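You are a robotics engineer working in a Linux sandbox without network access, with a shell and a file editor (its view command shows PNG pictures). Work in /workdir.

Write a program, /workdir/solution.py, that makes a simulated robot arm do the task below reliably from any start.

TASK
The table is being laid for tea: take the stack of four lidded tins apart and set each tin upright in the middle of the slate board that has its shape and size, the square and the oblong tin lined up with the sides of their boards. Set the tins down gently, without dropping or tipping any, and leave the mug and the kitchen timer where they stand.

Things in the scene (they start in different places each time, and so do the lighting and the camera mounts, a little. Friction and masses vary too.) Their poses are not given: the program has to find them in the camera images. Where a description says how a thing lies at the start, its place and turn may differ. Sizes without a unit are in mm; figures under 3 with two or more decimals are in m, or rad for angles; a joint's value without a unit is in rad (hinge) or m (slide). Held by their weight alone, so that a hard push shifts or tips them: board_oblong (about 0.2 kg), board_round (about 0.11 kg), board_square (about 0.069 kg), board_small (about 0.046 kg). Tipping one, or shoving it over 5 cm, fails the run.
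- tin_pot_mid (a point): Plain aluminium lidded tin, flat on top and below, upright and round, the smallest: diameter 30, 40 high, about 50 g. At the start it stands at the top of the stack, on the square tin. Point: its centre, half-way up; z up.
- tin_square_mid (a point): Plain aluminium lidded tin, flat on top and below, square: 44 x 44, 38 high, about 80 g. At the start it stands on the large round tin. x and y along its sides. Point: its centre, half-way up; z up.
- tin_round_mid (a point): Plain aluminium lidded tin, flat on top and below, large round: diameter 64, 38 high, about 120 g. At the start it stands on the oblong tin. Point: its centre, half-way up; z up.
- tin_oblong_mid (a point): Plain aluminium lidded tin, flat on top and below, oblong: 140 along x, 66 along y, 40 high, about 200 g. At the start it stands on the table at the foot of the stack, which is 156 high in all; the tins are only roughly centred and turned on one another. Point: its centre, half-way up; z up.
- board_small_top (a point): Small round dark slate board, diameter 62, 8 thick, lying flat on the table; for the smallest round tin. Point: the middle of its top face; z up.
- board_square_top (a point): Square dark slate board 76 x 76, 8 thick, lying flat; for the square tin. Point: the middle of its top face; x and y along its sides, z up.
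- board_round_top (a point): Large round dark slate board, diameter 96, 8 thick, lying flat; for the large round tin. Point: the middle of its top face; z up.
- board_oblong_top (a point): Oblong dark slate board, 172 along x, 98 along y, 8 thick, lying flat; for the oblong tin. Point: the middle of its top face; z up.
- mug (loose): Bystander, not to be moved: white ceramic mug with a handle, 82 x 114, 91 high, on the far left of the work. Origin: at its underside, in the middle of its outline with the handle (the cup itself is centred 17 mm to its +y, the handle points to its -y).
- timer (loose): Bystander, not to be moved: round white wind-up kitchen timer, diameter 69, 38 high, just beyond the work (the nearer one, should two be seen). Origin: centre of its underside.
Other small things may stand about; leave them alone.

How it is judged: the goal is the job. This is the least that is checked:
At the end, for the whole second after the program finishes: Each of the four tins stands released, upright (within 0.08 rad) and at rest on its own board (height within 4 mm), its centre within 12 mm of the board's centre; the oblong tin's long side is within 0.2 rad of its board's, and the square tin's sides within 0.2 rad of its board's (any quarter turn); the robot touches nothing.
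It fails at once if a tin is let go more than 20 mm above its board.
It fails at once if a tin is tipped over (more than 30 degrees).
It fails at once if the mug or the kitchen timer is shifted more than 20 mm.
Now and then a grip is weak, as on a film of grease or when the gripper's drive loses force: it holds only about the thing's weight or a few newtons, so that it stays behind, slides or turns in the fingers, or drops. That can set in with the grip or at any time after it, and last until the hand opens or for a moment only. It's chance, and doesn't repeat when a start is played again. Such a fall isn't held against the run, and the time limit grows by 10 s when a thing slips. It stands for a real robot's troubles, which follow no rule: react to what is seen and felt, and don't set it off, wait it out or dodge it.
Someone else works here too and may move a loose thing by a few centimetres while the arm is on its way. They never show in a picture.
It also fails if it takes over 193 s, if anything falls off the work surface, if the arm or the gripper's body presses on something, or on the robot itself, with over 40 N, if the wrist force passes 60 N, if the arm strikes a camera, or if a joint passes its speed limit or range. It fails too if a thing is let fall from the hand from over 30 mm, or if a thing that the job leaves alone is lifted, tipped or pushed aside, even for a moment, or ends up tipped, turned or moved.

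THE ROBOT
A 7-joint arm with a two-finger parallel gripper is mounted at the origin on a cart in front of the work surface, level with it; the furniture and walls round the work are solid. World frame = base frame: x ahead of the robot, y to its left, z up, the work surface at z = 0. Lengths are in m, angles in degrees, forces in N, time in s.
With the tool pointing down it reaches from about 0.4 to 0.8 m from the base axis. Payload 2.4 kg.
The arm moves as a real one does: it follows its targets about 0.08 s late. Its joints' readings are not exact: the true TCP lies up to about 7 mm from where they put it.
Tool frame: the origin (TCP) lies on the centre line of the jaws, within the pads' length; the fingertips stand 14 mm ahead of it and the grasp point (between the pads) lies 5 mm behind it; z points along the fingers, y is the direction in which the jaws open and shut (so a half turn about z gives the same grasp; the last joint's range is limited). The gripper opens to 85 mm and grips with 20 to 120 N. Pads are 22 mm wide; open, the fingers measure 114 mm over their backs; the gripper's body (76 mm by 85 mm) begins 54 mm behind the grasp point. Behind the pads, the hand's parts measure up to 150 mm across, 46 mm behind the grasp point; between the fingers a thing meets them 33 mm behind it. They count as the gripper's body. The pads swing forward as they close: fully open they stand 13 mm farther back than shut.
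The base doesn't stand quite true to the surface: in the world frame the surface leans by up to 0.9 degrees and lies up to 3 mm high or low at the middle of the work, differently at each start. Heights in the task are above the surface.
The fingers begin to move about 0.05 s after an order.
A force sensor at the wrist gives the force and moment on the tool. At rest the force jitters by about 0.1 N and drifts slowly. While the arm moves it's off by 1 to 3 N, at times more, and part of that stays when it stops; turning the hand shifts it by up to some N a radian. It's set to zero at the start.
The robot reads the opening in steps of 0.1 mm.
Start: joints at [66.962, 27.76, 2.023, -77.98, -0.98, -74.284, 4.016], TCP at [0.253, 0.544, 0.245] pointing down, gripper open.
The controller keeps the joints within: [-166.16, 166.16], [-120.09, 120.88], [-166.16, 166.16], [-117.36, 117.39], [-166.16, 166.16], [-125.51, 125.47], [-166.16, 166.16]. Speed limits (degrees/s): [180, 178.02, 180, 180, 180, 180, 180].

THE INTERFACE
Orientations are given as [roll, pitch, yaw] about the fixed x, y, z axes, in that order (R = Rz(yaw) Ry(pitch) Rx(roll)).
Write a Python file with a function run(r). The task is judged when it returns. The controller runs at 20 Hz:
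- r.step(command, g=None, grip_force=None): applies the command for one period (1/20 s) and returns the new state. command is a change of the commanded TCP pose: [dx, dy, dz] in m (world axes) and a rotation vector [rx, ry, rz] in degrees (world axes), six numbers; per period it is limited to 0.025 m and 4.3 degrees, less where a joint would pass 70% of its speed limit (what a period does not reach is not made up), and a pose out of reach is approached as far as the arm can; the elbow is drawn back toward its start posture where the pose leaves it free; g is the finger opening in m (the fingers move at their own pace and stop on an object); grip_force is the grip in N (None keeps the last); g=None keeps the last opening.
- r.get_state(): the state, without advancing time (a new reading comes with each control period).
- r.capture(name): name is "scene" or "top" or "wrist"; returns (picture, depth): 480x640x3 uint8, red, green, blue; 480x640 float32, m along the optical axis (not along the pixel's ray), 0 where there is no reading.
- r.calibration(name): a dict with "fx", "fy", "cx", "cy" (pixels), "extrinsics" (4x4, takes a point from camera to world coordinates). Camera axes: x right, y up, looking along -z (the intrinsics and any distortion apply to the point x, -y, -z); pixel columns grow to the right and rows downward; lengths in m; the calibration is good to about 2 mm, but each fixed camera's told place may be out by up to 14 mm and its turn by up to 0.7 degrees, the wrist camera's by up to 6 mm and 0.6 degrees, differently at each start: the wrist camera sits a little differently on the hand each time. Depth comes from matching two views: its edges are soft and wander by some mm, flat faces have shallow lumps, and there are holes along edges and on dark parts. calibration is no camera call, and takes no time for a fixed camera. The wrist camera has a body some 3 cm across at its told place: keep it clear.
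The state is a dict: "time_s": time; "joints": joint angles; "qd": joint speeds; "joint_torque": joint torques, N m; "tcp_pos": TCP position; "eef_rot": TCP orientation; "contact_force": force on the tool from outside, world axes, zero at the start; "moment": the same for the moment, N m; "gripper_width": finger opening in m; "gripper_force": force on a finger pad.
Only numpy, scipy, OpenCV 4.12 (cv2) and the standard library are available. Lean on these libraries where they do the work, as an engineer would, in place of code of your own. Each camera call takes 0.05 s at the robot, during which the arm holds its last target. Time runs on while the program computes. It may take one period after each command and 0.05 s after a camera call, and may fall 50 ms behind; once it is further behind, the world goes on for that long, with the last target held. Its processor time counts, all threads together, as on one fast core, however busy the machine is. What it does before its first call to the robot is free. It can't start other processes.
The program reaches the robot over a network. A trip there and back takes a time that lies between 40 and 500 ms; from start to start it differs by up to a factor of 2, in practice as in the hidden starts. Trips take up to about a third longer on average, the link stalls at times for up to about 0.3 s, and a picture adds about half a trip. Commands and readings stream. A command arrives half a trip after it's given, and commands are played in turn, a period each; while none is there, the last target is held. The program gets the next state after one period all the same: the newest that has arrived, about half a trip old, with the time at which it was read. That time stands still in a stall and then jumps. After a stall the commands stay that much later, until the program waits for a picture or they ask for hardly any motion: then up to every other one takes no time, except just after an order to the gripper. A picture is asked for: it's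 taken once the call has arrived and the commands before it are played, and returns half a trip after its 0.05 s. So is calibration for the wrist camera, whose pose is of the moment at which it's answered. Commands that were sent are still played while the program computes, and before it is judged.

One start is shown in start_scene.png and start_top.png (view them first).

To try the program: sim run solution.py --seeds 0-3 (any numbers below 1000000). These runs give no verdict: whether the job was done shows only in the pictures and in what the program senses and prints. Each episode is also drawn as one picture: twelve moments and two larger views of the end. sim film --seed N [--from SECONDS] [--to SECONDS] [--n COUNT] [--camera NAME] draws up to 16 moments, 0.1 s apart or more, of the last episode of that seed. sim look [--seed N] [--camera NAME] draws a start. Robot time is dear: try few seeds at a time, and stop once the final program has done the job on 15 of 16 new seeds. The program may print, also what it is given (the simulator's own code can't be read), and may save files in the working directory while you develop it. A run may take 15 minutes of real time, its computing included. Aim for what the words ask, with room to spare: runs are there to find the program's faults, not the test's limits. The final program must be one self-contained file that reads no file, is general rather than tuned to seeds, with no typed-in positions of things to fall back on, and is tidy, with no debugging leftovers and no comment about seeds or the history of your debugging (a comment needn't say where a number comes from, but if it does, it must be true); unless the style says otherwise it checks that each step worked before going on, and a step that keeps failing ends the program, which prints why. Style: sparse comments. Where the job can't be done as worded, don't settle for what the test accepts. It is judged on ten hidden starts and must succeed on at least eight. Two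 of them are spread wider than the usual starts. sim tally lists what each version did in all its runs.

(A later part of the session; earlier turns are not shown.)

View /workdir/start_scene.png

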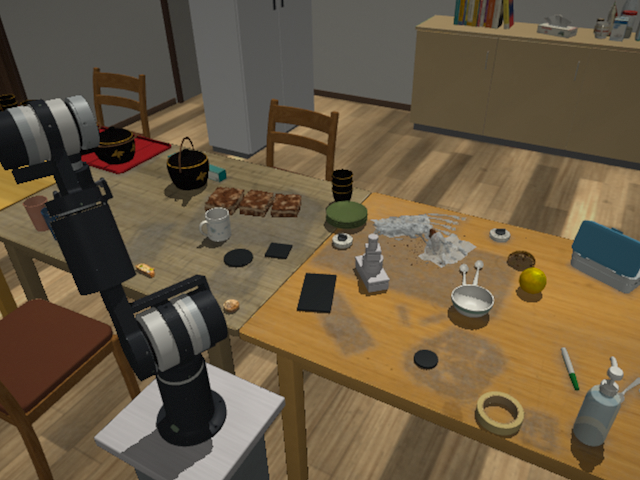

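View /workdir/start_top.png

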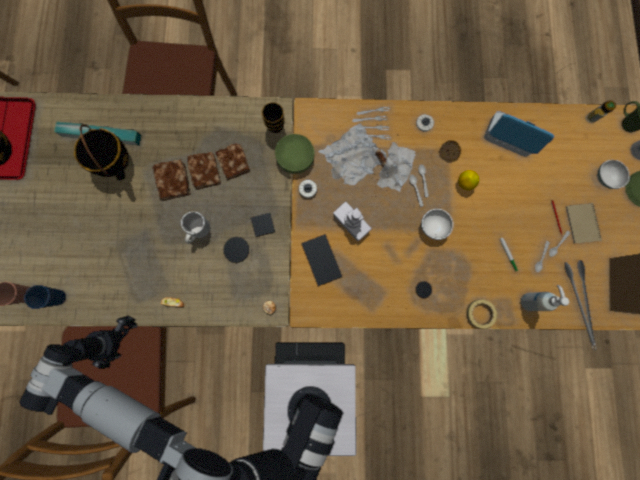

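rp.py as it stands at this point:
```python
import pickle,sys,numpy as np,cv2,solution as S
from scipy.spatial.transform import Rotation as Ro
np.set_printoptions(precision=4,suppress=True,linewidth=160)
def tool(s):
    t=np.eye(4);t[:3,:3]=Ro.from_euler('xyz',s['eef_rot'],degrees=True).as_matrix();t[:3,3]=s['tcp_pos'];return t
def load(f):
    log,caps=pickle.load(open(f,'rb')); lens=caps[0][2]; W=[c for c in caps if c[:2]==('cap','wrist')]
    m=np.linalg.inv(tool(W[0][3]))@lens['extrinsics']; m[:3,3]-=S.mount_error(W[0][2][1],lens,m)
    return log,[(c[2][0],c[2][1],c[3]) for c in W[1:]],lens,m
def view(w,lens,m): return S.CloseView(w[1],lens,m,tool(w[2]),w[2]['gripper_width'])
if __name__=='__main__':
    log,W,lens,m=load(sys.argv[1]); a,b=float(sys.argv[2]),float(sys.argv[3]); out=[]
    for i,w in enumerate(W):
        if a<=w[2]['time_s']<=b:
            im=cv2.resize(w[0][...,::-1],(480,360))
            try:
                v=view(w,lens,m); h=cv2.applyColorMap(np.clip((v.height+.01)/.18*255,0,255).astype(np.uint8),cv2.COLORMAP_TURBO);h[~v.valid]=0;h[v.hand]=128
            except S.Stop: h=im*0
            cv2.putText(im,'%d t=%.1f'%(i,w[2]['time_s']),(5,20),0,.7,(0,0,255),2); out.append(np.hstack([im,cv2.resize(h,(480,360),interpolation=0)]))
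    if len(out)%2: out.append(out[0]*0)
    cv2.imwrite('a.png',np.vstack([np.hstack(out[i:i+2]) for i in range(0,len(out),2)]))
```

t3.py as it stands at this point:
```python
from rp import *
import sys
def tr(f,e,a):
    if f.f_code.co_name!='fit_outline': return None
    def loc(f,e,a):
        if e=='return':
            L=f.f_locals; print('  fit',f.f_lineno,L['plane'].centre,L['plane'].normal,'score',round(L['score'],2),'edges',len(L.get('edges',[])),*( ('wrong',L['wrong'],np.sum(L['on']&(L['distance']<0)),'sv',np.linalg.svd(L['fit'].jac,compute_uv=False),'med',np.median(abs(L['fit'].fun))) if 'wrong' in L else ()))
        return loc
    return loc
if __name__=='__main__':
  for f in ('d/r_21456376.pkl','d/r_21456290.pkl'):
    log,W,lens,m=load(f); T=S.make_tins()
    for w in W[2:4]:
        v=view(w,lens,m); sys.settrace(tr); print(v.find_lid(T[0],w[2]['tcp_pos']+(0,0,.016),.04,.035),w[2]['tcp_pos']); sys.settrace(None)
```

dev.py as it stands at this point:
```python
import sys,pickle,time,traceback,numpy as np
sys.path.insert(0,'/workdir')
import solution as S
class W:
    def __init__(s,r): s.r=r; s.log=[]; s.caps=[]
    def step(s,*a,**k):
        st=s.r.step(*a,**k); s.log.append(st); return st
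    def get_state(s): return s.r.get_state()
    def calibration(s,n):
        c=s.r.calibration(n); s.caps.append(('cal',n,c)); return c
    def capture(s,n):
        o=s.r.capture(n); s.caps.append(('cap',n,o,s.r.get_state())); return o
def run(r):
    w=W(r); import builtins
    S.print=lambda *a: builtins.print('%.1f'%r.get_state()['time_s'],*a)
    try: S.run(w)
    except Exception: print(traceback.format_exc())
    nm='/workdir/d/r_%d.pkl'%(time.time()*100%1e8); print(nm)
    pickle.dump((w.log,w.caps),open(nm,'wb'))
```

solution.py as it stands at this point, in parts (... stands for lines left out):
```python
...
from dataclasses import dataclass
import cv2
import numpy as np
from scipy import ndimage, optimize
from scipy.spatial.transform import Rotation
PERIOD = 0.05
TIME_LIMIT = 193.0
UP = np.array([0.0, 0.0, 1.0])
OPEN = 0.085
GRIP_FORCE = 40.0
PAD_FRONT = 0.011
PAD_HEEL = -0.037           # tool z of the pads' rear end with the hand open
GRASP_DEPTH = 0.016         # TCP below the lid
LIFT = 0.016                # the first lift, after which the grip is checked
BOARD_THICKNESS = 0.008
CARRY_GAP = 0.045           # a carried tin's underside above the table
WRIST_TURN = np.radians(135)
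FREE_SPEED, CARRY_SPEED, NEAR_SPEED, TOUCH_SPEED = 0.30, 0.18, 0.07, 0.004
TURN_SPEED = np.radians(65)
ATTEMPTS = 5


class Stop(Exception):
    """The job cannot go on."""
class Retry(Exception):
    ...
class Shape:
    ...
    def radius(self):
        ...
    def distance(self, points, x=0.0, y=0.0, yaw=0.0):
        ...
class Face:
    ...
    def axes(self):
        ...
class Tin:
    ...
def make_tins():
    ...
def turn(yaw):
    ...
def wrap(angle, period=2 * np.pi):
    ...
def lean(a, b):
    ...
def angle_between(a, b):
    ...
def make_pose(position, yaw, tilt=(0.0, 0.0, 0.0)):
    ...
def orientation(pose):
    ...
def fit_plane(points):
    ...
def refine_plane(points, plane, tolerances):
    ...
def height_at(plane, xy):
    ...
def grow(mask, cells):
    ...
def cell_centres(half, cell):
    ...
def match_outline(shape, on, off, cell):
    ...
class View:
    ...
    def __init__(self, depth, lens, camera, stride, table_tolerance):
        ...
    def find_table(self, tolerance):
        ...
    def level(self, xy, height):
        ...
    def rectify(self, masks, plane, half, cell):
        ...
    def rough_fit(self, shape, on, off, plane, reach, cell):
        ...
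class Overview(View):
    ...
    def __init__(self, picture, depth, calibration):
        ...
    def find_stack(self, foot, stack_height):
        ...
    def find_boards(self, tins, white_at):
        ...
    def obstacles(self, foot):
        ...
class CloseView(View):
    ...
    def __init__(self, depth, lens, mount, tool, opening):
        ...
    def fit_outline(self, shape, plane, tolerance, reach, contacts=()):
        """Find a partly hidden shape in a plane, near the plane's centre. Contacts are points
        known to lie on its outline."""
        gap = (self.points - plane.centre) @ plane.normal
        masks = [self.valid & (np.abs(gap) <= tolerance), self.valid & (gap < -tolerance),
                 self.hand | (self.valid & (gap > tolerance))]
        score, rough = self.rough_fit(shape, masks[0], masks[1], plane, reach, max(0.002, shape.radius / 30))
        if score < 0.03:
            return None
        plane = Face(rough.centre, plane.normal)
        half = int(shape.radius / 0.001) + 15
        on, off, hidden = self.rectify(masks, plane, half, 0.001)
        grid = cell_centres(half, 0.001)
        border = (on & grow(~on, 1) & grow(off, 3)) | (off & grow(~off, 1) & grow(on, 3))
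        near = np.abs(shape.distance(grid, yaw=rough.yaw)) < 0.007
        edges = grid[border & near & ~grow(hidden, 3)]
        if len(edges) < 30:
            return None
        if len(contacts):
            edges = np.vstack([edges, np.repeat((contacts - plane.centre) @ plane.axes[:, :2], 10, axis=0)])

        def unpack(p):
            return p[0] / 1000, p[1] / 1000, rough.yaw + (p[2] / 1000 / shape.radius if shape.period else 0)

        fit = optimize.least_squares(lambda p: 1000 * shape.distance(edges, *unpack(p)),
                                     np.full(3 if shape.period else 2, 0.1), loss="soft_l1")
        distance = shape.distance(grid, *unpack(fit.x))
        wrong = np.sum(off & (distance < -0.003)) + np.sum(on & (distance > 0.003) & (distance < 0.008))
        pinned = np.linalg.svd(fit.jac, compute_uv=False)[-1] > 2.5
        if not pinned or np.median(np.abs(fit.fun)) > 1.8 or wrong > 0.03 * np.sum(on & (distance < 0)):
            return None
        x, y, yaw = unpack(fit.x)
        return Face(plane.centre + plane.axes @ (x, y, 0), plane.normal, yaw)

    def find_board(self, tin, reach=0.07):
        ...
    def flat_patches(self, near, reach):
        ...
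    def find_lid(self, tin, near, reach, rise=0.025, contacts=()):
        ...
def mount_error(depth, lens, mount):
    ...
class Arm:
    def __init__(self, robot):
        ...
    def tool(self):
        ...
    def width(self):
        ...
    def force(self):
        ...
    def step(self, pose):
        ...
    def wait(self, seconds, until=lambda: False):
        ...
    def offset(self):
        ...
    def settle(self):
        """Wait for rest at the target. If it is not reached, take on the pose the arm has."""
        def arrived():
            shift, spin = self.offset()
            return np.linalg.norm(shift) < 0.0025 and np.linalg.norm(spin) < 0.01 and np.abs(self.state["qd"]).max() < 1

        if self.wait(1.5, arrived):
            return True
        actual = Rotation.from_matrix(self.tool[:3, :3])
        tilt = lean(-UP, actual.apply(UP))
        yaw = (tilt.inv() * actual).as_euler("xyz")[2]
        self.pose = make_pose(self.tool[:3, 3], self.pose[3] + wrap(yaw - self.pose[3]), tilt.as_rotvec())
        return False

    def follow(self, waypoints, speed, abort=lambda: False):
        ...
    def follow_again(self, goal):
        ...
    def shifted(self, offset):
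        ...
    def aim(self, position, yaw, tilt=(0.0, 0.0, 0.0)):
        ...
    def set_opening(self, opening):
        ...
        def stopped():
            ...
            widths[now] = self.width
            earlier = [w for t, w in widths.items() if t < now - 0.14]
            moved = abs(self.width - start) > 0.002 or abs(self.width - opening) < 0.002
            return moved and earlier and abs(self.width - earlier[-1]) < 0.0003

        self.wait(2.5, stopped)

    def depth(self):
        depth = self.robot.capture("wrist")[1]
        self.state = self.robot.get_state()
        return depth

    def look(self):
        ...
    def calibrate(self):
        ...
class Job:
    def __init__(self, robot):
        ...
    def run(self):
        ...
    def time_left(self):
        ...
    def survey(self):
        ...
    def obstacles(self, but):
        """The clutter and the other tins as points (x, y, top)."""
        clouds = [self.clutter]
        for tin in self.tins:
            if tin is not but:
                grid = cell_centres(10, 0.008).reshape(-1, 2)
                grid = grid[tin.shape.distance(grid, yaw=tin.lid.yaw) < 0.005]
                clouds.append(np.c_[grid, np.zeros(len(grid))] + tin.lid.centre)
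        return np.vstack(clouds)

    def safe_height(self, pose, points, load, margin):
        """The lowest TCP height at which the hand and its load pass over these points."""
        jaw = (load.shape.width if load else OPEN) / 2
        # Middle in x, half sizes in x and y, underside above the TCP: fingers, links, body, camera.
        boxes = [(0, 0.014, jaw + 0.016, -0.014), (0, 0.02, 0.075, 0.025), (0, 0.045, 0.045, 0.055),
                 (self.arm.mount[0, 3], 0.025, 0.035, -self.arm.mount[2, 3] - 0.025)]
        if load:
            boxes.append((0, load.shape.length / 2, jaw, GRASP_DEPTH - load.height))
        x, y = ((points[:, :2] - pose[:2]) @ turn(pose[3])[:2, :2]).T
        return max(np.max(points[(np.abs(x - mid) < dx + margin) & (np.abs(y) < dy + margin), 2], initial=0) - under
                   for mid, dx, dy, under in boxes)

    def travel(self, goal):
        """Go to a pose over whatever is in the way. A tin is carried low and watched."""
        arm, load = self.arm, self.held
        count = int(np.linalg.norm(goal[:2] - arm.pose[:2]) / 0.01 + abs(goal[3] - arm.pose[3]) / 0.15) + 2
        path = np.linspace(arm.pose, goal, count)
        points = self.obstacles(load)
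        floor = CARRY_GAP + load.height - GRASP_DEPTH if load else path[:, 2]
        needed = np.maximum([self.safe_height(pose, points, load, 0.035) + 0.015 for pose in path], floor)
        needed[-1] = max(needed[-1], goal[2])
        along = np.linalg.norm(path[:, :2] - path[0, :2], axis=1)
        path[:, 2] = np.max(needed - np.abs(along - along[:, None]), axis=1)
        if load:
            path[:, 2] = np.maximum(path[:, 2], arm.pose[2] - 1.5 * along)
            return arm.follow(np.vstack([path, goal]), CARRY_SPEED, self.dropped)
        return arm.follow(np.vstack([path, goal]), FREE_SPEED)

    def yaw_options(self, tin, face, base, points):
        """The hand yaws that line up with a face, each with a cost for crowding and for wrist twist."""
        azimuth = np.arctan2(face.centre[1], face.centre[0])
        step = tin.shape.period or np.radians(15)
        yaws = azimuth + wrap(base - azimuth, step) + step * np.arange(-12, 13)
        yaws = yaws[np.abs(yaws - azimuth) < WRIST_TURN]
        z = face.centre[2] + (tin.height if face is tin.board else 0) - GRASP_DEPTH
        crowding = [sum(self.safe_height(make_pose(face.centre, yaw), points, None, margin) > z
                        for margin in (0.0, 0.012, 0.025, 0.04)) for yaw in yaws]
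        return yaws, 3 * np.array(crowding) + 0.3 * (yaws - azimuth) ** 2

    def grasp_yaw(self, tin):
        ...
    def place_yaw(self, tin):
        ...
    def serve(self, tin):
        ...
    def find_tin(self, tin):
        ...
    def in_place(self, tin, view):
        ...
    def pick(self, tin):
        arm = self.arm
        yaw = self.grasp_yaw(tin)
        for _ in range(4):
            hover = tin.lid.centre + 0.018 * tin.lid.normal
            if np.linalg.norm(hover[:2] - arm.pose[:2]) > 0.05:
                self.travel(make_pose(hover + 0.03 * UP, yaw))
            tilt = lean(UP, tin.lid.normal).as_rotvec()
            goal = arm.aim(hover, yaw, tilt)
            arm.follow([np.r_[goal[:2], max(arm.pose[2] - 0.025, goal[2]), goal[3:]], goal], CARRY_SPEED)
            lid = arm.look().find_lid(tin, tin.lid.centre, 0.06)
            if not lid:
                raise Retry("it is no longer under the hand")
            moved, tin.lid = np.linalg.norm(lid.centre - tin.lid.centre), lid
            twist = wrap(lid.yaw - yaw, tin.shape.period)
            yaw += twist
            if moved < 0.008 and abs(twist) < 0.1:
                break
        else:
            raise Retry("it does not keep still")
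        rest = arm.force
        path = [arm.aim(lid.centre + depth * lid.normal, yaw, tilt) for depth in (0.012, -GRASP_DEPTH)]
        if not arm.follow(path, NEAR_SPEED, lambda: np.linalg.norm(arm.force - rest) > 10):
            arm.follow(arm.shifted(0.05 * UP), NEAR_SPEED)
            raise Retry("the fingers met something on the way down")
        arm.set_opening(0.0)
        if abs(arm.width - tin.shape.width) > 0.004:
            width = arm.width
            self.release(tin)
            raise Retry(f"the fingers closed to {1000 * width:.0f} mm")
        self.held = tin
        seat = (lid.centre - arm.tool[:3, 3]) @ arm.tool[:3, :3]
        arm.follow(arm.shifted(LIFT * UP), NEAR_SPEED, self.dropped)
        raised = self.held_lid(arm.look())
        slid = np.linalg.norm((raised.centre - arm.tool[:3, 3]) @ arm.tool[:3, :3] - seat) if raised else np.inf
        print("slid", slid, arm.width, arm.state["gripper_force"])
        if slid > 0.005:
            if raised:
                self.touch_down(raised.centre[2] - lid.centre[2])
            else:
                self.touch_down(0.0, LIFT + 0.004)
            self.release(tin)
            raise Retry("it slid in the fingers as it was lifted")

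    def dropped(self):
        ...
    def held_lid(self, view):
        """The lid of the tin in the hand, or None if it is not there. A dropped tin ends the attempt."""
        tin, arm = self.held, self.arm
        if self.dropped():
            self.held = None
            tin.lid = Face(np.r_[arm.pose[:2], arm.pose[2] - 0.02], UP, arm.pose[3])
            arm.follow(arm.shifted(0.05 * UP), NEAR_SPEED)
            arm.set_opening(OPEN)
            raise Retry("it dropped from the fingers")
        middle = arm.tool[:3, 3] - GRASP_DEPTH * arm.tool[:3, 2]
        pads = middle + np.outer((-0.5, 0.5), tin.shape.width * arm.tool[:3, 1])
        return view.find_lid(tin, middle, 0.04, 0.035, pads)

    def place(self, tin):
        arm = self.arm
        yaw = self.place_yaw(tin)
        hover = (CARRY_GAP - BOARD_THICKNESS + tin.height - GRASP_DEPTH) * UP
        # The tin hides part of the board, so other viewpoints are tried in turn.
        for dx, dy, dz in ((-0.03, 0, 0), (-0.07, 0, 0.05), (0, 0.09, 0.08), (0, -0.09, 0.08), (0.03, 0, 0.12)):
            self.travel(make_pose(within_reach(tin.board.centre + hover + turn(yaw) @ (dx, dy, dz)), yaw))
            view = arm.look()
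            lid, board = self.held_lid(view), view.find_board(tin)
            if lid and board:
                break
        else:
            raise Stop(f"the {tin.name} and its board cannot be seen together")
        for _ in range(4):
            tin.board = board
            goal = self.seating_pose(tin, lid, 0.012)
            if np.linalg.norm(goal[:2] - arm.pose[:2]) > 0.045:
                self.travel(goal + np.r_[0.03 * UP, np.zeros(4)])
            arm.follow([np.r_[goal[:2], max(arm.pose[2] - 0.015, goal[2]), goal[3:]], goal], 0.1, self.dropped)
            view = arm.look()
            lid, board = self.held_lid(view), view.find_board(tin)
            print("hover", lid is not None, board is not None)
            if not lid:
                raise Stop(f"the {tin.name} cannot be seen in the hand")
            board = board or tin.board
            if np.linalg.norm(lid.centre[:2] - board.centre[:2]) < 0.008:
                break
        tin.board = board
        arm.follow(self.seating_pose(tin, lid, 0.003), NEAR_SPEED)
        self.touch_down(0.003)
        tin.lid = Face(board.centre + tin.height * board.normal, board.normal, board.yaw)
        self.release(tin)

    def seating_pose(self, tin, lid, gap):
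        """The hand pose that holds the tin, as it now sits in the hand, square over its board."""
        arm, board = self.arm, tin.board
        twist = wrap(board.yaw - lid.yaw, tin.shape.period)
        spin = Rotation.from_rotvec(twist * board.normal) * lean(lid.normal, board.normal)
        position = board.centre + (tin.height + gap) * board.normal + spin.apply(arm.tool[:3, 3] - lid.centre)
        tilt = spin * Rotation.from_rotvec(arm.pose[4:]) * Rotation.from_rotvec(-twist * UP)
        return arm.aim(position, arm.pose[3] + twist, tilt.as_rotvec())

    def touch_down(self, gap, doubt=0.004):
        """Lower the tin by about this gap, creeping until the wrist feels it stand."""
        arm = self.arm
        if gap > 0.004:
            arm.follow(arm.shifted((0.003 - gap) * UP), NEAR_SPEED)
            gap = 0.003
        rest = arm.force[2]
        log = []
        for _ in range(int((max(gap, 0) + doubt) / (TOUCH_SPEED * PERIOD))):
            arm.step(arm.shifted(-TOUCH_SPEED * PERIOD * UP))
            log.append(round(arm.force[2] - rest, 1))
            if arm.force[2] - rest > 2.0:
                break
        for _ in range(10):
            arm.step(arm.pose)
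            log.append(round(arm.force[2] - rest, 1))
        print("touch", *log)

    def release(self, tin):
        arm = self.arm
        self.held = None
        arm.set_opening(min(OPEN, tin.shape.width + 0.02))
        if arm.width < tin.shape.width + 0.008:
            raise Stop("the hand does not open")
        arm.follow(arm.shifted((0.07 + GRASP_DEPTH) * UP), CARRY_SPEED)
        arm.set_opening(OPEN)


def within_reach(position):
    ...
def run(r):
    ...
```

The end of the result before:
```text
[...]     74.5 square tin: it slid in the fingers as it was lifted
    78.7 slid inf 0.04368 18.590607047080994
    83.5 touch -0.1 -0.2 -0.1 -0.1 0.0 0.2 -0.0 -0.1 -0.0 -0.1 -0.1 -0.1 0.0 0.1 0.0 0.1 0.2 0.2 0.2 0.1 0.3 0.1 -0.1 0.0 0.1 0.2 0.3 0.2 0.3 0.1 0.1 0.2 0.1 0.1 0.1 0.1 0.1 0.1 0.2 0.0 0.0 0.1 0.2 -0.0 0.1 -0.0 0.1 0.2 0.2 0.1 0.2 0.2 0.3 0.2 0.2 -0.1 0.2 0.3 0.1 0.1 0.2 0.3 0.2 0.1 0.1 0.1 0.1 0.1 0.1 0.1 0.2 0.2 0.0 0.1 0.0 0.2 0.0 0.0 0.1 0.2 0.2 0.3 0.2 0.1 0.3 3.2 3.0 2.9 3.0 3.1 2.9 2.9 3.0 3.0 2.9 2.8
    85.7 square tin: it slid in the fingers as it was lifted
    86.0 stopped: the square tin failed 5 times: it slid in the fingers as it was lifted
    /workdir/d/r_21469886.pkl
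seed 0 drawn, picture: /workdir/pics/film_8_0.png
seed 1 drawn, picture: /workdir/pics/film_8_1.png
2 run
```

```bash
cd /workdir; python3 rp.py d/r_21470696.pkl 13 55; cat > t4.py <<'E'
from t3 import *
for f in ('d/r_21470696.pkl','d/r_21469886.pkl'):
    log,W,lens,m=load(f); T=S.make_tins()
    for w in W:
      if abs(w[2]['gripper_width']-.044)<.002:
        t=tool(w[2]);mid=t[:3,3]-.016*t[:3,2]
        v=view(w,lens,m); sys.settrace(tr); print(v.find_lid(T[1],mid,.04,.035,mid+np.outer((-.5,.5),.044*t[:3,1])),mid); sys.settrace(None)
log,W,lens,m=load('d/r_21470696.pkl')
for s in log:
    if 39<s['time_s']<41.5 or 4.2<s['time_s']<5.2: print(round(s['time_s'],2),s['tcp_pos'],round(s['gripper_width'],4),round(s['gripper_force'],1),s['contact_force'].round(1),abs(s['qd']).max().round(2))
E
python3 t4.py
```

View /workdir/a.png

```text
  fit 320 [ 0.6081 -0.0929  0.1326] [ 0.0113 -0.024   0.9996] score 0.86 edges 74 wrong 0 1542 sv [6.1716 4.4723 1.6715] med 0.2860326528743747
None [ 0.6075 -0.0931  0.1334]
  fit 320 [ 0.6092 -0.0944  0.1167] [ 0.013  -0.0238  0.9996] score 0.87 edges 136 wrong 0 1565 sv [8.4466 4.4722 2.3639] med 0.4906155300710008
None [ 0.6085 -0.093   0.1342]
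  fit 320 [ 0.6085 -0.0942  0.1168] [ 0.0114 -0.0241  0.9996] score 0.87 edges 137 wrong 0 1575 sv [8.6422 4.4748 2.4339] med 0.45127653225081676
None [ 0.6086 -0.0925  0.1342]
  fit 320 [ 0.6078 -0.0922  0.1332] [ 0.0121 -0.0221  0.9997] score 0.86 edges 74 wrong 0 1542 sv [6.2695 4.4721 1.6645] med 0.2774611628653546
None [ 0.6073 -0.0924  0.1339]
  fit 320 [ 0.6082 -0.0918  0.1333] [ 0.0114 -0.0236  0.9997] score 0.86 edges 73 wrong 0 1540 sv [6.1057 4.4721 1.6014] med 0.3067940598181079
None [ 0.6077 -0.0919  0.1341]
  fit 320 [0.4298 0.0452 0.1336] [ 0.0199 -0.0059  0.9998] score 0.85 edges 121 wrong 0 1551 sv [8.0603 4.4739 2.1136] med 0.4368056273111598
None [0.4304 0.0475 0.1338]
  fit 320 [0.4324 0.049  0.1334] [ 0.0195 -0.0061  0.9998] score 0.84 edges 122 wrong 0 1536 sv [7.7434 4.4728 2.0778] med 0.46556460089169915
None [0.4309 0.0473 0.134 ]
  fit 320 [0.4327 0.049  0.1335] [ 0.0191 -0.0065  0.9998] score 0.84 edges 124 wrong 0 1542 sv [7.987  4.4732 2.1489] med 0.4669343237942471
None [0.4313 0.0473 0.134 ]
  fit 320 [0.4332 0.049  0.1335] [ 0.0206 -0.0057  0.9998] score 0.86 edges 108 wrong 0 1546 sv [7.4031 4.4723 2.0024] med 0.445270446012766
None [0.4317 0.0471 0.1339]
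  fit 320 [0.4336 0.0489 0.1335] [ 0.0194 -0.0045  0.9998] score 0.85 edges 115 wrong 0 1553 sv [7.5241 4.4728 1.8145] med 0.44371774855756985
None [0.4321 0.0472 0.1339]
4.23 [ 0.6152 -0.1028  0.2268] 0.085 0.0 [ 1.7 -1.8  0. ] 6.98
4.28 [ 0.6156 -0.1024  0.2265] 0.085 0.0 [ 1.  -1.3 -0.7] 6.76
4.33 [ 0.6161 -0.1014  0.2266] 0.085 0.0 [ 1.1 -1.  -0.3] 6.58
4.38 [ 0.6165 -0.1006  0.2269] 0.085 0.0 [ 1.  -0.9 -0.1] 6.18
4.42 [ 0.6166 -0.1002  0.2271] 0.085 0.0 [ 1.1 -0.8  0. ] 5.96
4.48 [ 0.6165 -0.0999  0.2273] 0.085 0.0 [ 1.2 -0.9 -0. ] 5.65
4.53 [ 0.6164 -0.0998  0.2273] 0.085 0.0 [ 1.3 -0.9 -0. ] 5.4
4.58 [ 0.6162 -0.1     0.2272] 0.085 0.0 [ 1.2 -1.1 -0. ] 5.23
4.61 [ 0.6162 -0.1     0.2272] 0.085 0.0 [ 1.2 -1.  -0. ] 5.41
4.67 [ 0.6162 -0.1003  0.2271] 0.085 0.0 [ 1.2 -1.1 -0.2] 5.18
4.73 [ 0.6163 -0.1004  0.2271] 0.085 0.0 [ 1.3 -1.2  0. ] 5.12
4.78 [ 0.6163 -0.1006  0.227 ] 0.085 0.0 [ 1.1 -1.2  0. ] 4.96
4.82 [ 0.6163 -0.1007  0.227 ] 0.085 0.0 [ 1.2 -1.1 -0.1] 4.86
4.88 [ 0.6163 -0.1008  0.227 ] 0.085 0.0 [ 1.2 -1.2 -0.1] 4.91
4.92 [ 0.6163 -0.1008  0.227 ] 0.085 0.0 [ 1.3 -1.   0. ] 4.77
4.97 [ 0.6163 -0.1009  0.227 ] 0.085 0.0 [ 1.2 -1.1 -0.2] 4.7
5.03 [ 0.6163 -0.1009  0.227 ] 0.085 0.0 [ 1.2 -1.1 -0.1] 4.39
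5.07 [ 0.6164 -0.1009  0.227 ] 0.085 0.0 [ 1.2 -1.1 -0.1] 4.55
5.13 [ 0.6164 -0.1009  0.227 ] 0.085 0.0 [ 1.1 -1.1 -0.1] 4.25
5.18 [ 0.6164 -0.1009  0.227 ] 0.085 0.0 [ 1.2 -1.1 -0.1] 4.23
39.07 [ 0.6085 -0.0921  0.1157] 0.085 0.0 [ 0.9 -0.2  0.2] 8.11
39.12 [ 0.6083 -0.0921  0.112 ] 0.085 0.0 [ 1.  -0.4 -0.1] 7.83
39.15 [ 0.6083 -0.092   0.1097] 0.085 0.0 [ 1.  -0.2 -0.1] 7.45
39.2 [ 0.6082 -0.092   0.1065] 0.085 0.0 [ 0.6 -0.3 -0.4] 6.15
39.24 [ 0.6081 -0.092   0.1044] 0.085 0.0 [ 0.6 -0.3 -0.2] 4.64
39.31 [ 0.608  -0.0919  0.1021] 0.085 0.0 [ 1.  -0.4 -0.2] 2.68
39.37 [ 0.6081 -0.0921  0.1012] 0.085 0.0 [ 1.  -0.3  0. ] 0.89
39.41 [ 0.6081 -0.0923  0.1012] 0.085 0.0 [ 1.1 -0.5  0.3] 0.32
39.46 [ 0.6081 -0.0924  0.1012] 0.085 0.0 [ 1.1 -0.4  0.3] 0.23
39.52 [ 0.6081 -0.0925  0.1012] 0.085 0.0 [ 1.  -0.4  0.2] 0.15
39.57 [ 0.6081 -0.0925  0.1012] 0.085 0.0 [ 1.1 -0.4  0.2] 0.09
39.6 [ 0.6081 -0.0925  0.1012] 0.085 0.0 [ 1.1 -0.3  0.3] 0.1
39.67 [ 0.6081 -0.0925  0.1012] 0.0805 0.0 [ 1.1 -0.5  0.2] 0.12
39.7 [ 0.6081 -0.0925  0.1012] 0.0761 0.0 [ 1.1 -0.5  0.3] 0.06
39.76 [ 0.6081 -0.0926  0.1012] 0.0681 0.0 [ 1.  -0.5  0.3] 0.09
39.8 [ 0.6081 -0.0926  0.1012] 0.0622 0.0 [ 1.  -0.4  0.2] 0.12
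39.86 [ 0.6081 -0.0926  0.1012] 0.0537 0.0 [ 1.1 -0.4  0.3] 0.19
39.92 [ 0.6081 -0.0926  0.1012] 0.0447 0.2 [ 1.1 -0.2  0.4] 0.81
39.97 [ 0.6084 -0.0927  0.1015] 0.0434 41.5 [ 2.5 -0.4  0.9] 1.4
40.02 [ 0.6083 -0.0927  0.1015] 0.0434 41.6 [ 0.8 -0.5  0.7] 0.18
40.06 [ 0.6083 -0.0927  0.1014] 0.0434 41.7 [ 0.9 -0.3  1.6] 0.23
40.11 [ 0.6084 -0.0927  0.1014] 0.0434 41.7 [ 1.2 -0.5  1.3] 0.11
40.16 [ 0.6083 -0.0927  0.1014] 0.0437 20.5 [ 1.  -0.5 -0.1] 0.11
40.21 [ 0.6083 -0.0927  0.1014] 0.0439 4.6 [ 1.1 -0.4 -0.3] 0.16
40.26 [ 0.6083 -0.0927  0.1014] 0.044 2.7 [ 1.  -0.6 -0. ] 0.2
40.31 [ 0.6083 -0.0926  0.1014] 0.044 2.5 [ 1.1 -0.5 -0.1] 0.27
40.36 [ 0.6084 -0.0925  0.1014] 0.044 2.5 [ 1.1 -0.5 -0. ] 0.09
40.41 [ 0.6084 -0.0925  0.1014] 0.044 2.4 [ 1.  -0.5 -0.3] 0.25
40.44 [ 0.6083 -0.0925  0.1017] 0.044 2.4 [ 1.4 -0.6 -0.3] 1.68
40.52 [ 0.6074 -0.0924  0.1033] 0.044 2.3 [ 1.2 -0.7 -0.3] 5.54
40.56 [ 0.6071 -0.0924  0.1052] 0.044 2.2 [ 1.2 -0.6 -0.5] 6.28
40.62 [ 0.6073 -0.0925  0.109 ] 0.044 1.9 [ 1.  -0.3 -0.3] 6.76
40.67 [ 0.6078 -0.0926  0.1125] 0.044 1.7 [ 1.2 -0.9  0. ] 5.57
40.69 [ 0.6081 -0.0926  0.114 ] 0.044 1.6 [ 1.3 -1.   0.4] 4.85
40.77 [ 0.6086 -0.0927  0.1172] 0.0439 2.3 [ 1.  -0.4  0.2] 2.52
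40.82 [ 0.6086 -0.0927  0.1181] 0.0439 2.4 [ 1.1 -0.3  0.2] 1.18
40.87 [ 0.6085 -0.0927  0.1182] 0.0439 2.5 [ 1.  -0.2 -0. ] 0.29
41.32 [ 0.6083 -0.0926  0.1182] 0.0439 2.7 [ 1.1 -0.6  0.1] 0.29
41.37 [ 0.6084 -0.0924  0.1182] 0.0439 2.7 [ 1.  -0.6  0. ] 0.32
41.42 [ 0.6084 -0.0923  0.1181] 0.0439 2.9 [ 1.2 -0.6  0.3] 0.28
41.47 [ 0.6084 -0.0923  0.118 ] 0.0439 3.0 [ 1.2 -0.6  0.3] 0.35
```

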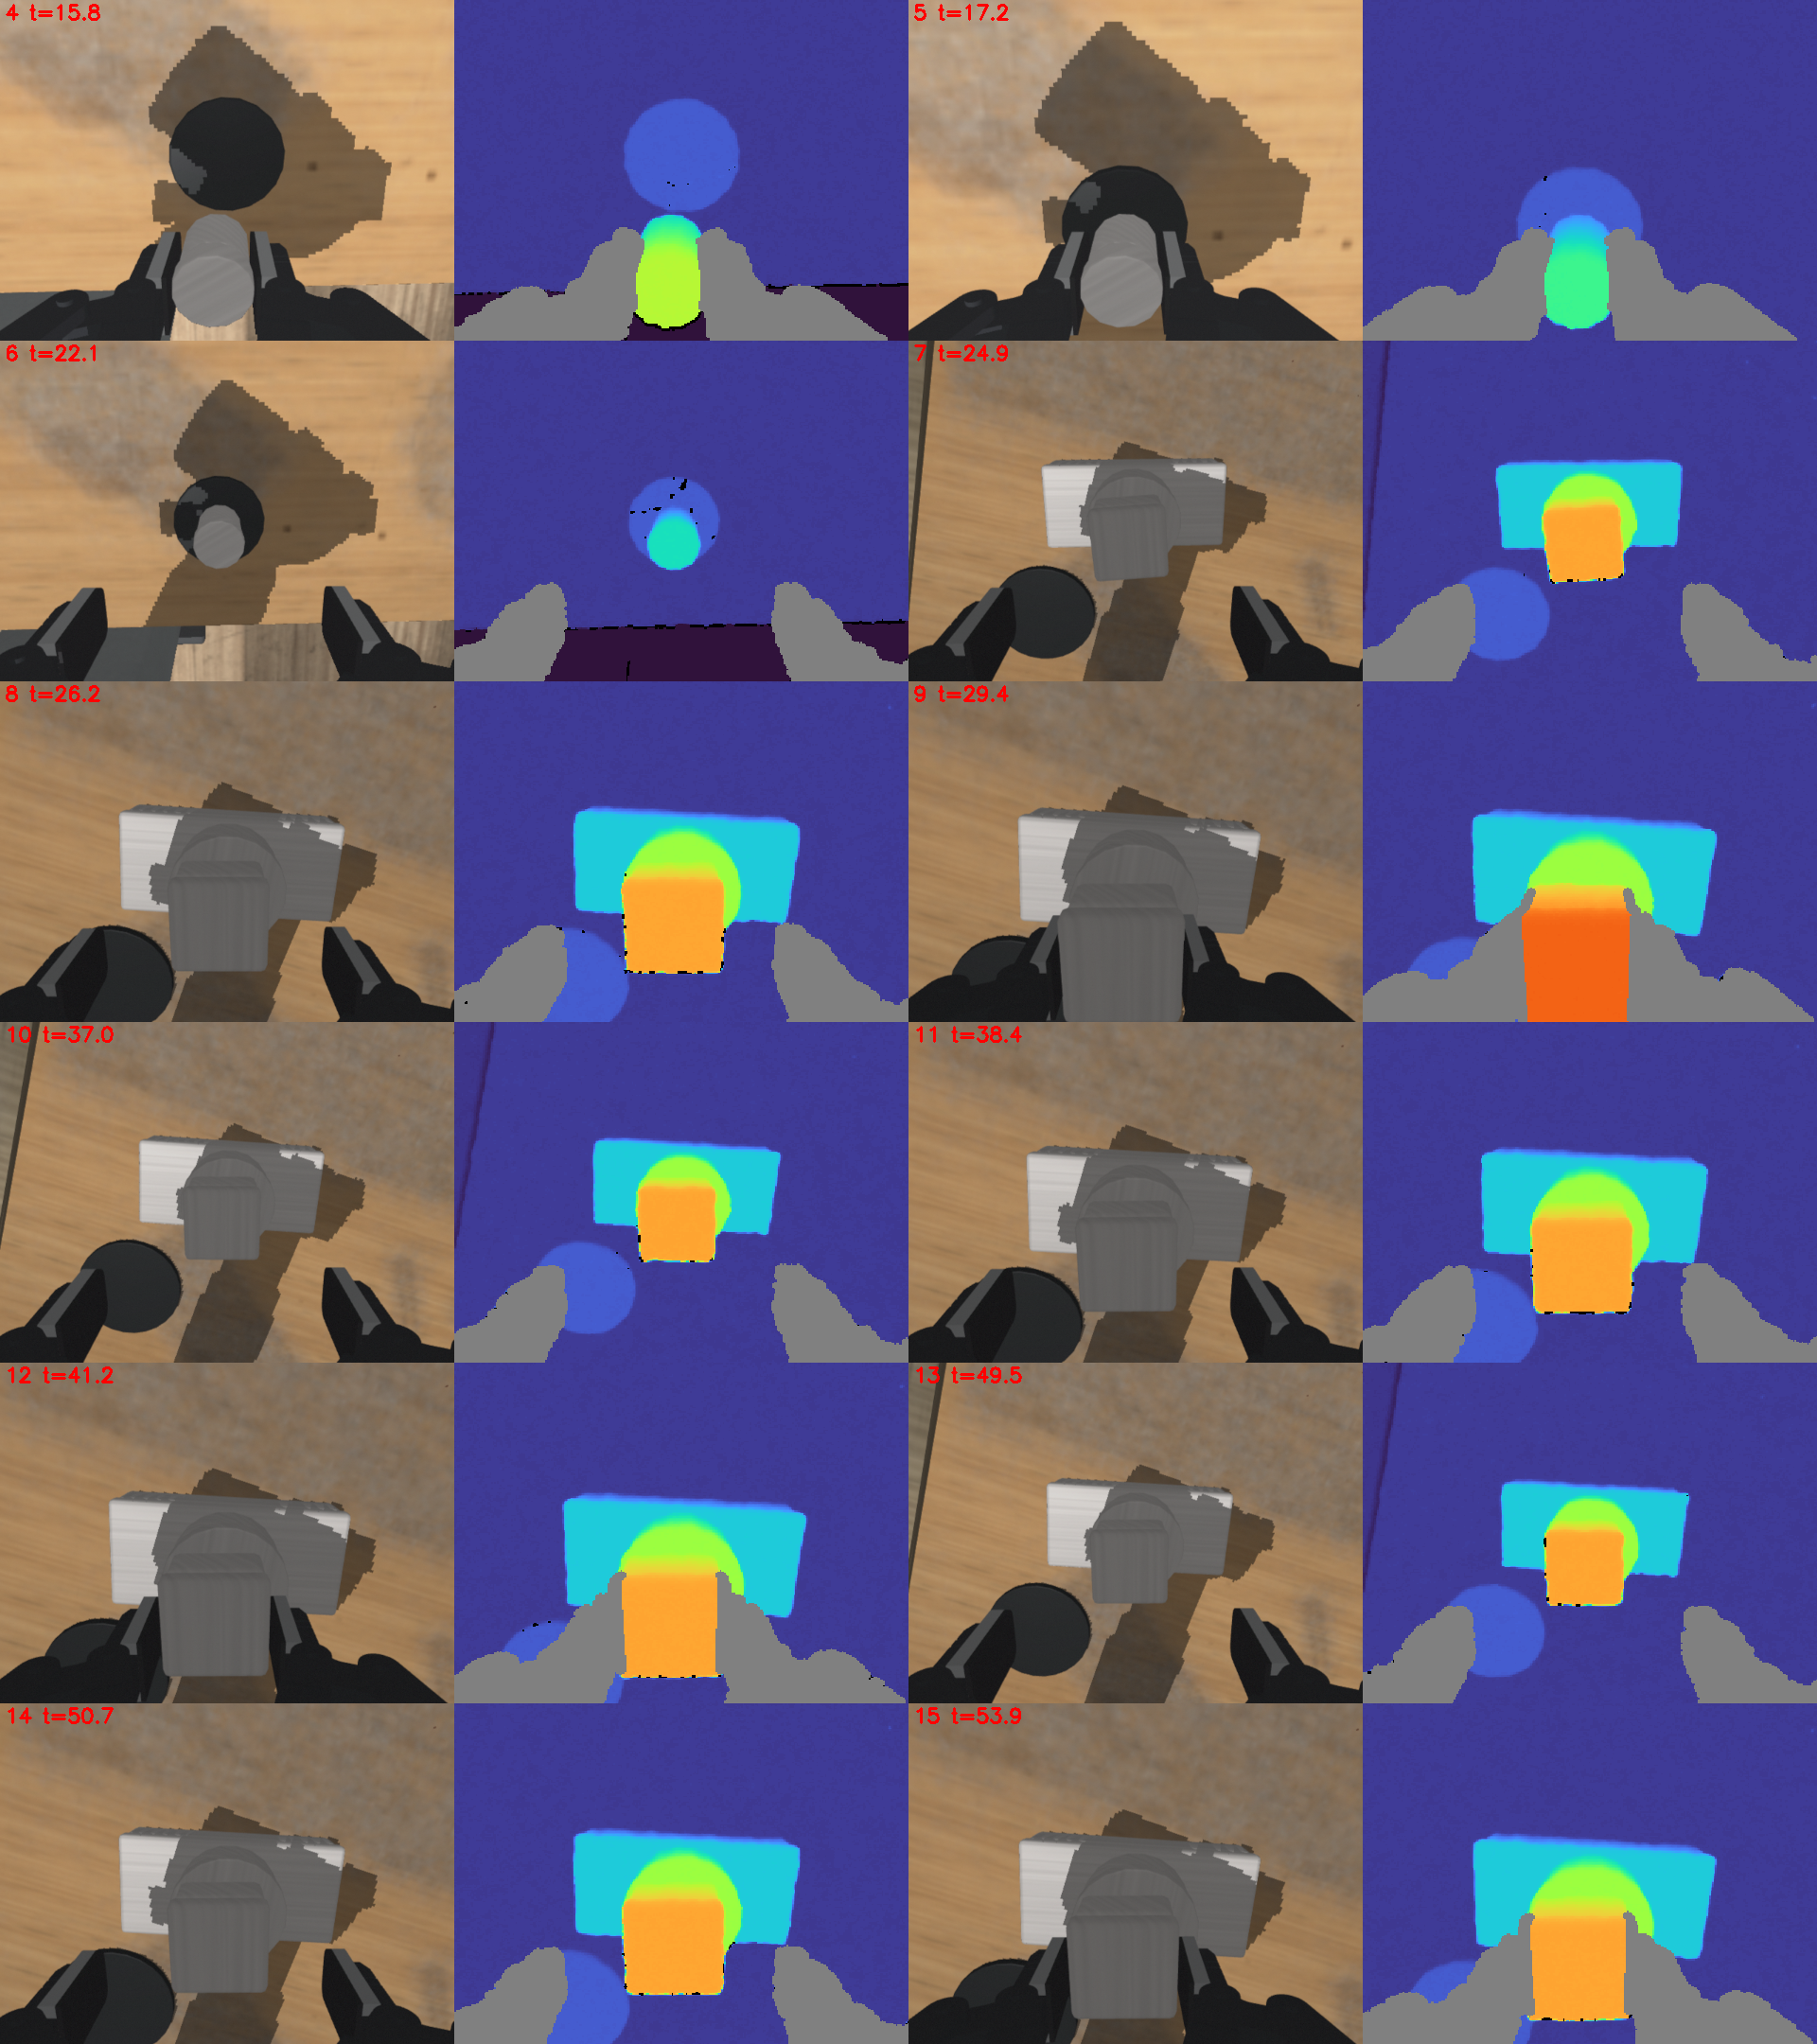

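```bash
cd /workdir; python3 - <<'E'
s=open('solution.py').read()
def R(a,b):
    global s
    assert a in s,a
    s=s.replace(a,b)
R("""        pads = middle + np.outer((-0.5, 0.5), tin.shape.width * arm.tool[:3, 1])
""","""        flat = PAD_FRONT if tin.shape.period else 0.0
        pads = middle + np.array([(x, y * tin.shape.width, 0) for x in (-flat, flat)
                                  for y in (-0.5, 0.5)]) @ arm.tool[:3, :3].T
""")
R("[-1] > 2.5","[-1] > 2.0")
R("""        def arrived():
            shift, spin = self.offset()
            return np.linalg.norm(shift) < 0.0025 and np.linalg.norm(spin) < 0.01 and np.abs(self.state["qd"]).max() < 1
""","""        trail = {}

        def arrived():
            shift, spin = self.offset()
            trail[self.state["time_s"]] = np.r_[shift, 0.1 * spin]
            recent = np.array(list(trail.values())[-3:])
            return (len(recent) == 3 and np.ptp(recent, axis=0).max() < 0.0004
                    and np.linalg.norm(shift) < 0.003 and np.linalg.norm(spin) < 0.01)
""")
R("0.30, 0.18, 0.07, 0.004","0.30, 0.20, 0.07, 0.0025")
# margins per obstacle
R('''as points (x, y, top)."""
        clouds = [self.clutter]''','''as rows of x, y, top and the berth to give them."""
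        clouds = [np.c_[self.clutter, np.full(len(self.clutter), 0.035)]]''')
R("clouds.append(np.c_[grid, np.zeros(len(grid))] + tin.lid.centre)","clouds.append(np.c_[grid, np.zeros((len(grid), 2))] + np.r_[tin.lid.centre, 0.014])")
R("def safe_height(self, pose, points, load, margin):","def safe_height(self, pose, points, load, share=1.0):")
R('''pass over these points."""''','''pass over these obstacles,
        given a share of their berth."""''')
R("        return max(np.max(points","        margin = share * points[:, 3]\n        return max(np.max(points")
R("load, 0.035) + 0.015","load) + 0.015")
R("None, margin) > z\n                        for margin in (0.0, 0.012, 0.025, 0.04))","None, share) > z\n                        for share in (0.0, 0.35, 0.7, 1.1))")
R("np.max(needed - np.abs(along - along[:, None]), axis=1)","np.max(needed - 3 * np.abs(along - along[:, None]), axis=1)")
R("arm.pose[2] - 1.5 * along","arm.pose[2] - 3 * along")
R("""        if abs(arm.width - tin.shape.width) > 0.004:
            width = arm.width
            self.release(tin)
            raise Retry(f"the fingers closed to {1000 * width:.0f} mm")
""","""        if abs(arm.width - tin.shape.width) > 0.004 or arm.grip_is_weak():
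            felt = f"{1000 * arm.width:.0f} mm with {arm.state['gripper_force']:.0f} N"
            self.release(tin)
            raise Retry(f"the fingers closed to {felt}")
""")
R("        if slid > 0.005:","        if slid > 0.004 or arm.grip_is_weak():")
R("it slid in the fingers as it was lifted","the grip did not hold as it was lifted")
R("    def depth(self):","""    def grip_is_weak(self):
        return self.state["gripper_force"] < 0.6 * GRIP_FORCE

    def depth(self):""")
a=s.index("        hover = (CARRY_GAP"); b=s.index("    def seating_pose")
s=s[:a]+'''        hover = (HOVER_GAP + tin.height - GRASP_DEPTH) * UP
        # The tin hides part of its board, a long one nearly all of it, so viewpoints are tried in turn.
        first = (0.02, 0.035, 0) if tin.shape.length > 0.1 else (0, 0, 0)
        for offset in (first, (-0.04, 0, 0.02), (0.04, -0.07, 0.03), (0, 0.09, 0.08), (0, -0.09, 0.08)):
            self.travel(make_pose(within_reach(tin.board.centre + hover + turn(yaw) @ offset), yaw))
            view = arm.look()
            lid, board = self.held_lid(view), view.find_board(tin)
            print("view", offset, lid is not None, board is not None)
            if lid and board:
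                break
        else:
            raise Stop(f"the {tin.name} and its board cannot be seen together")
        for _ in range(3):
            tin.board = board
            if np.linalg.norm(lid.centre[:2] - board.centre[:2]) < 0.008:
                break
            goal = self.seating_pose(tin, lid, 0.010)
            if np.linalg.norm(goal[:2] - arm.pose[:2]) > 0.06:
                self.travel(goal)
            else:
                arm.follow([np.r_[goal[:2], max(arm.pose[2] - 0.01, goal[2]), goal[3:]], goal], 0.1, self.dropped)
            view = arm.look()
            lid, board = self.held_lid(view), view.find_board(tin)
            print("hover", lid is not None, board is not None)
            board = board or tin.board
            if not lid:
                raise Stop(f"the {tin.name} cannot be seen in the hand")
        tin.board = board
        arm.follow([self.seating_pose(tin, lid, gap) for gap in (0.006, CREEP_GAP)], 0.04)
        self.touch_down(CREEP_GAP)
        tin.lid = Face(board.centre + tin.height * board.normal, board.normal, board.yaw)
        self.release(tin)

'''+s[b:]
R("WRIST_TURN =","HOVER_GAP = 0.015           # and above its board, for the last look\nCREEP_GAP = 0.0015          # from here the way down is felt\nWRIST_TURN =")
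R("""        if gap > 0.004:
            arm.follow(arm.shifted((0.003 - gap) * UP), NEAR_SPEED)
            gap = 0.003
""","""        if gap > CREEP_GAP:
            arm.follow(arm.shifted((CREEP_GAP - gap) * UP), 0.04)
            gap = CREEP_GAP
""")
R("""        log = []
""","""        z0=arm.pose[2]
""")
R("""            log.append(round(arm.force[2] - rest, 1))
            if arm.force[2] - rest > 2.0:
                break
        for _ in range(10):
            arm.step(arm.pose)
            log.append(round(arm.force[2] - rest, 1))
        print("touch", *log)
""","""            if arm.force[2] - rest > 1.5:
                break
        print("touch", round(1000*(z0-arm.pose[2]),1), round(arm.force[2] - rest,1), round(arm.state["gripper_force"]))
""")
R("""        arm.follow(arm.shifted((0.07 + GRASP_DEPTH) * UP), CARRY_SPEED)
        arm.set_opening(OPEN)
""","""        arm.follow(arm.shifted((0.07 + GRASP_DEPTH) * UP), CARRY_SPEED)
        arm.set_opening(OPEN)
""")
R('print("slid", slid, arm.width, arm.state["gripper_force"])','print("slid", round(1000*slid,1), round(arm.state["gripper_force"]))')
open('solution.py','w').write(s)
E
sim run dev.py --seeds 0-2
```

```text
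seed 0: stopped at 75.13 s: the force at the wrist passed 60 N (75.13 s, 1.29 s of it while the program computed)
  peaks (forces smoothed over 0.04 s; joint_speed as a share of its limit): {'wrist_N': 69.06, 'joint_speed': 0.74}
  printed:
    9.8 slid 0.5 40
    12.6 view (0, 0, 0) True True
    14.4 touch 2.1 2.8 44
    17.2 small tin: 0.7 mm from the middle of its board, turned 0.0 deg, height off by 0.5 mm
    23.5 slid 0.5 42
    27.9 view (0, 0, 0) True True
    29.4 hover True True
    31.1 touch 1.6 2.5 42
    34.6 square tin: 0.7 mm from the middle of its board, turned 0.4 deg, height off by 0.5 mm
    41.7 slid 0.4 26
    43.6 view (0, 0, 0) True True
    45.2 touch 1.6 1.9 27
    47.5 round tin: 0.4 mm from the middle of its board, turned 0.0 deg, height off by 0.6 mm
    55.2 slid 0.7 47
    58.5 view (0.02, 0.035, 0) True True
    60.4 hover True True
    62.0 touch 1.9 1.6 46
    64.6 oblong tin: 1.2 mm from the middle of its board, turned -0.2 deg, height off by 0.2 mm
    66.7 round tin: 0.7 mm from the middle of its board, turned 0.0 deg, height off by 0.6 mm
seed 1: ran (71.25 s, 1.21 s of it while the program computed)
  peaks (forces smoothed over 0.04 s; joint_speed as a share of its limit): {'wrist_N': 9.52, 'joint_speed': 0.41}
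  printed:
    8.6 slid 0.5 39
    11.7 view (0, 0, 0) True True
    13.5 touch 1.9 2.6 40
    16.3 small tin: 1.3 mm from the middle of its board, turned 0.0 deg, height off by 0.4 mm
    23.1 slid 1.0 41
    25.8 view (0, 0, 0) True True
    27.3 touch 1.6 2.0 41
    29.9 square tin: 0.4 mm from the middle of its board, turned -0.6 deg, height off by 0.5 mm
    35.8 slid 0.6 44
    39.3 view (0, 0, 0) True True
    41.1 touch 1.8 2.0 44
    43.5 round tin: 0.6 mm from the middle of its board, turned 0.0 deg, height off by 0.5 mm
    50.4 slid 0.5 45
    53.5 view (0.02, 0.035, 0) True True
    55.1 hover True True
    56.4 touch 1.6 3.1 45
    58.8 oblong tin: 1.3 mm from the middle of its board, turned 0.3 deg, height off by 0.3 mm
    62.2 round tin: 0.7 mm from the middle of its board, turned 0.0 deg, height off by 0.5 mm
    65.8 square tin: 0.7 mm from the middle of its board, turned -0.5 deg, height off by 0.4 mm
    69.0 small tin: 1.6 mm from the middle of its board, turned 0.0 deg, height off by 0.4 mm
    69.8 done: all four tins were seen in the middle of their boards
    /workdir/d/r_21485138.pkl
seed 2: stopped at 46.04 s: the force at the wrist passed 60 N (46.04 s, 0.32 s of it while the program computed)
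  peaks (forces smoothed over 0.04 s; joint_speed as a share of its limit): {'wrist_N': 64.91, 'joint_speed': 0.74}; upsets: ['board_oblong was moved 19 mm at 11.1 s']
  printed:
    7.9 slid 0.8 40
    12.0 view (0, 0, 0) True True
    13.8 touch 2.1 3.2 40
    16.8 small tin: 1.1 mm from the middle of its board, turned 0.0 deg, height off by 0.5 mm
    24.2 slid 0.6 22
    26.2 touch 2.5 3.0 23
    28.6 square tin: the grip did not hold as it was lifted
    33.4 slid 0.6 42
seed 0 drawn, picture: /workdir/pics/film_11_0.png
seed 1 drawn, picture: /workdir/pics/film_11_1.png
seed 2 drawn, picture: /workdir/pics/film_11_2.png
3 run
```

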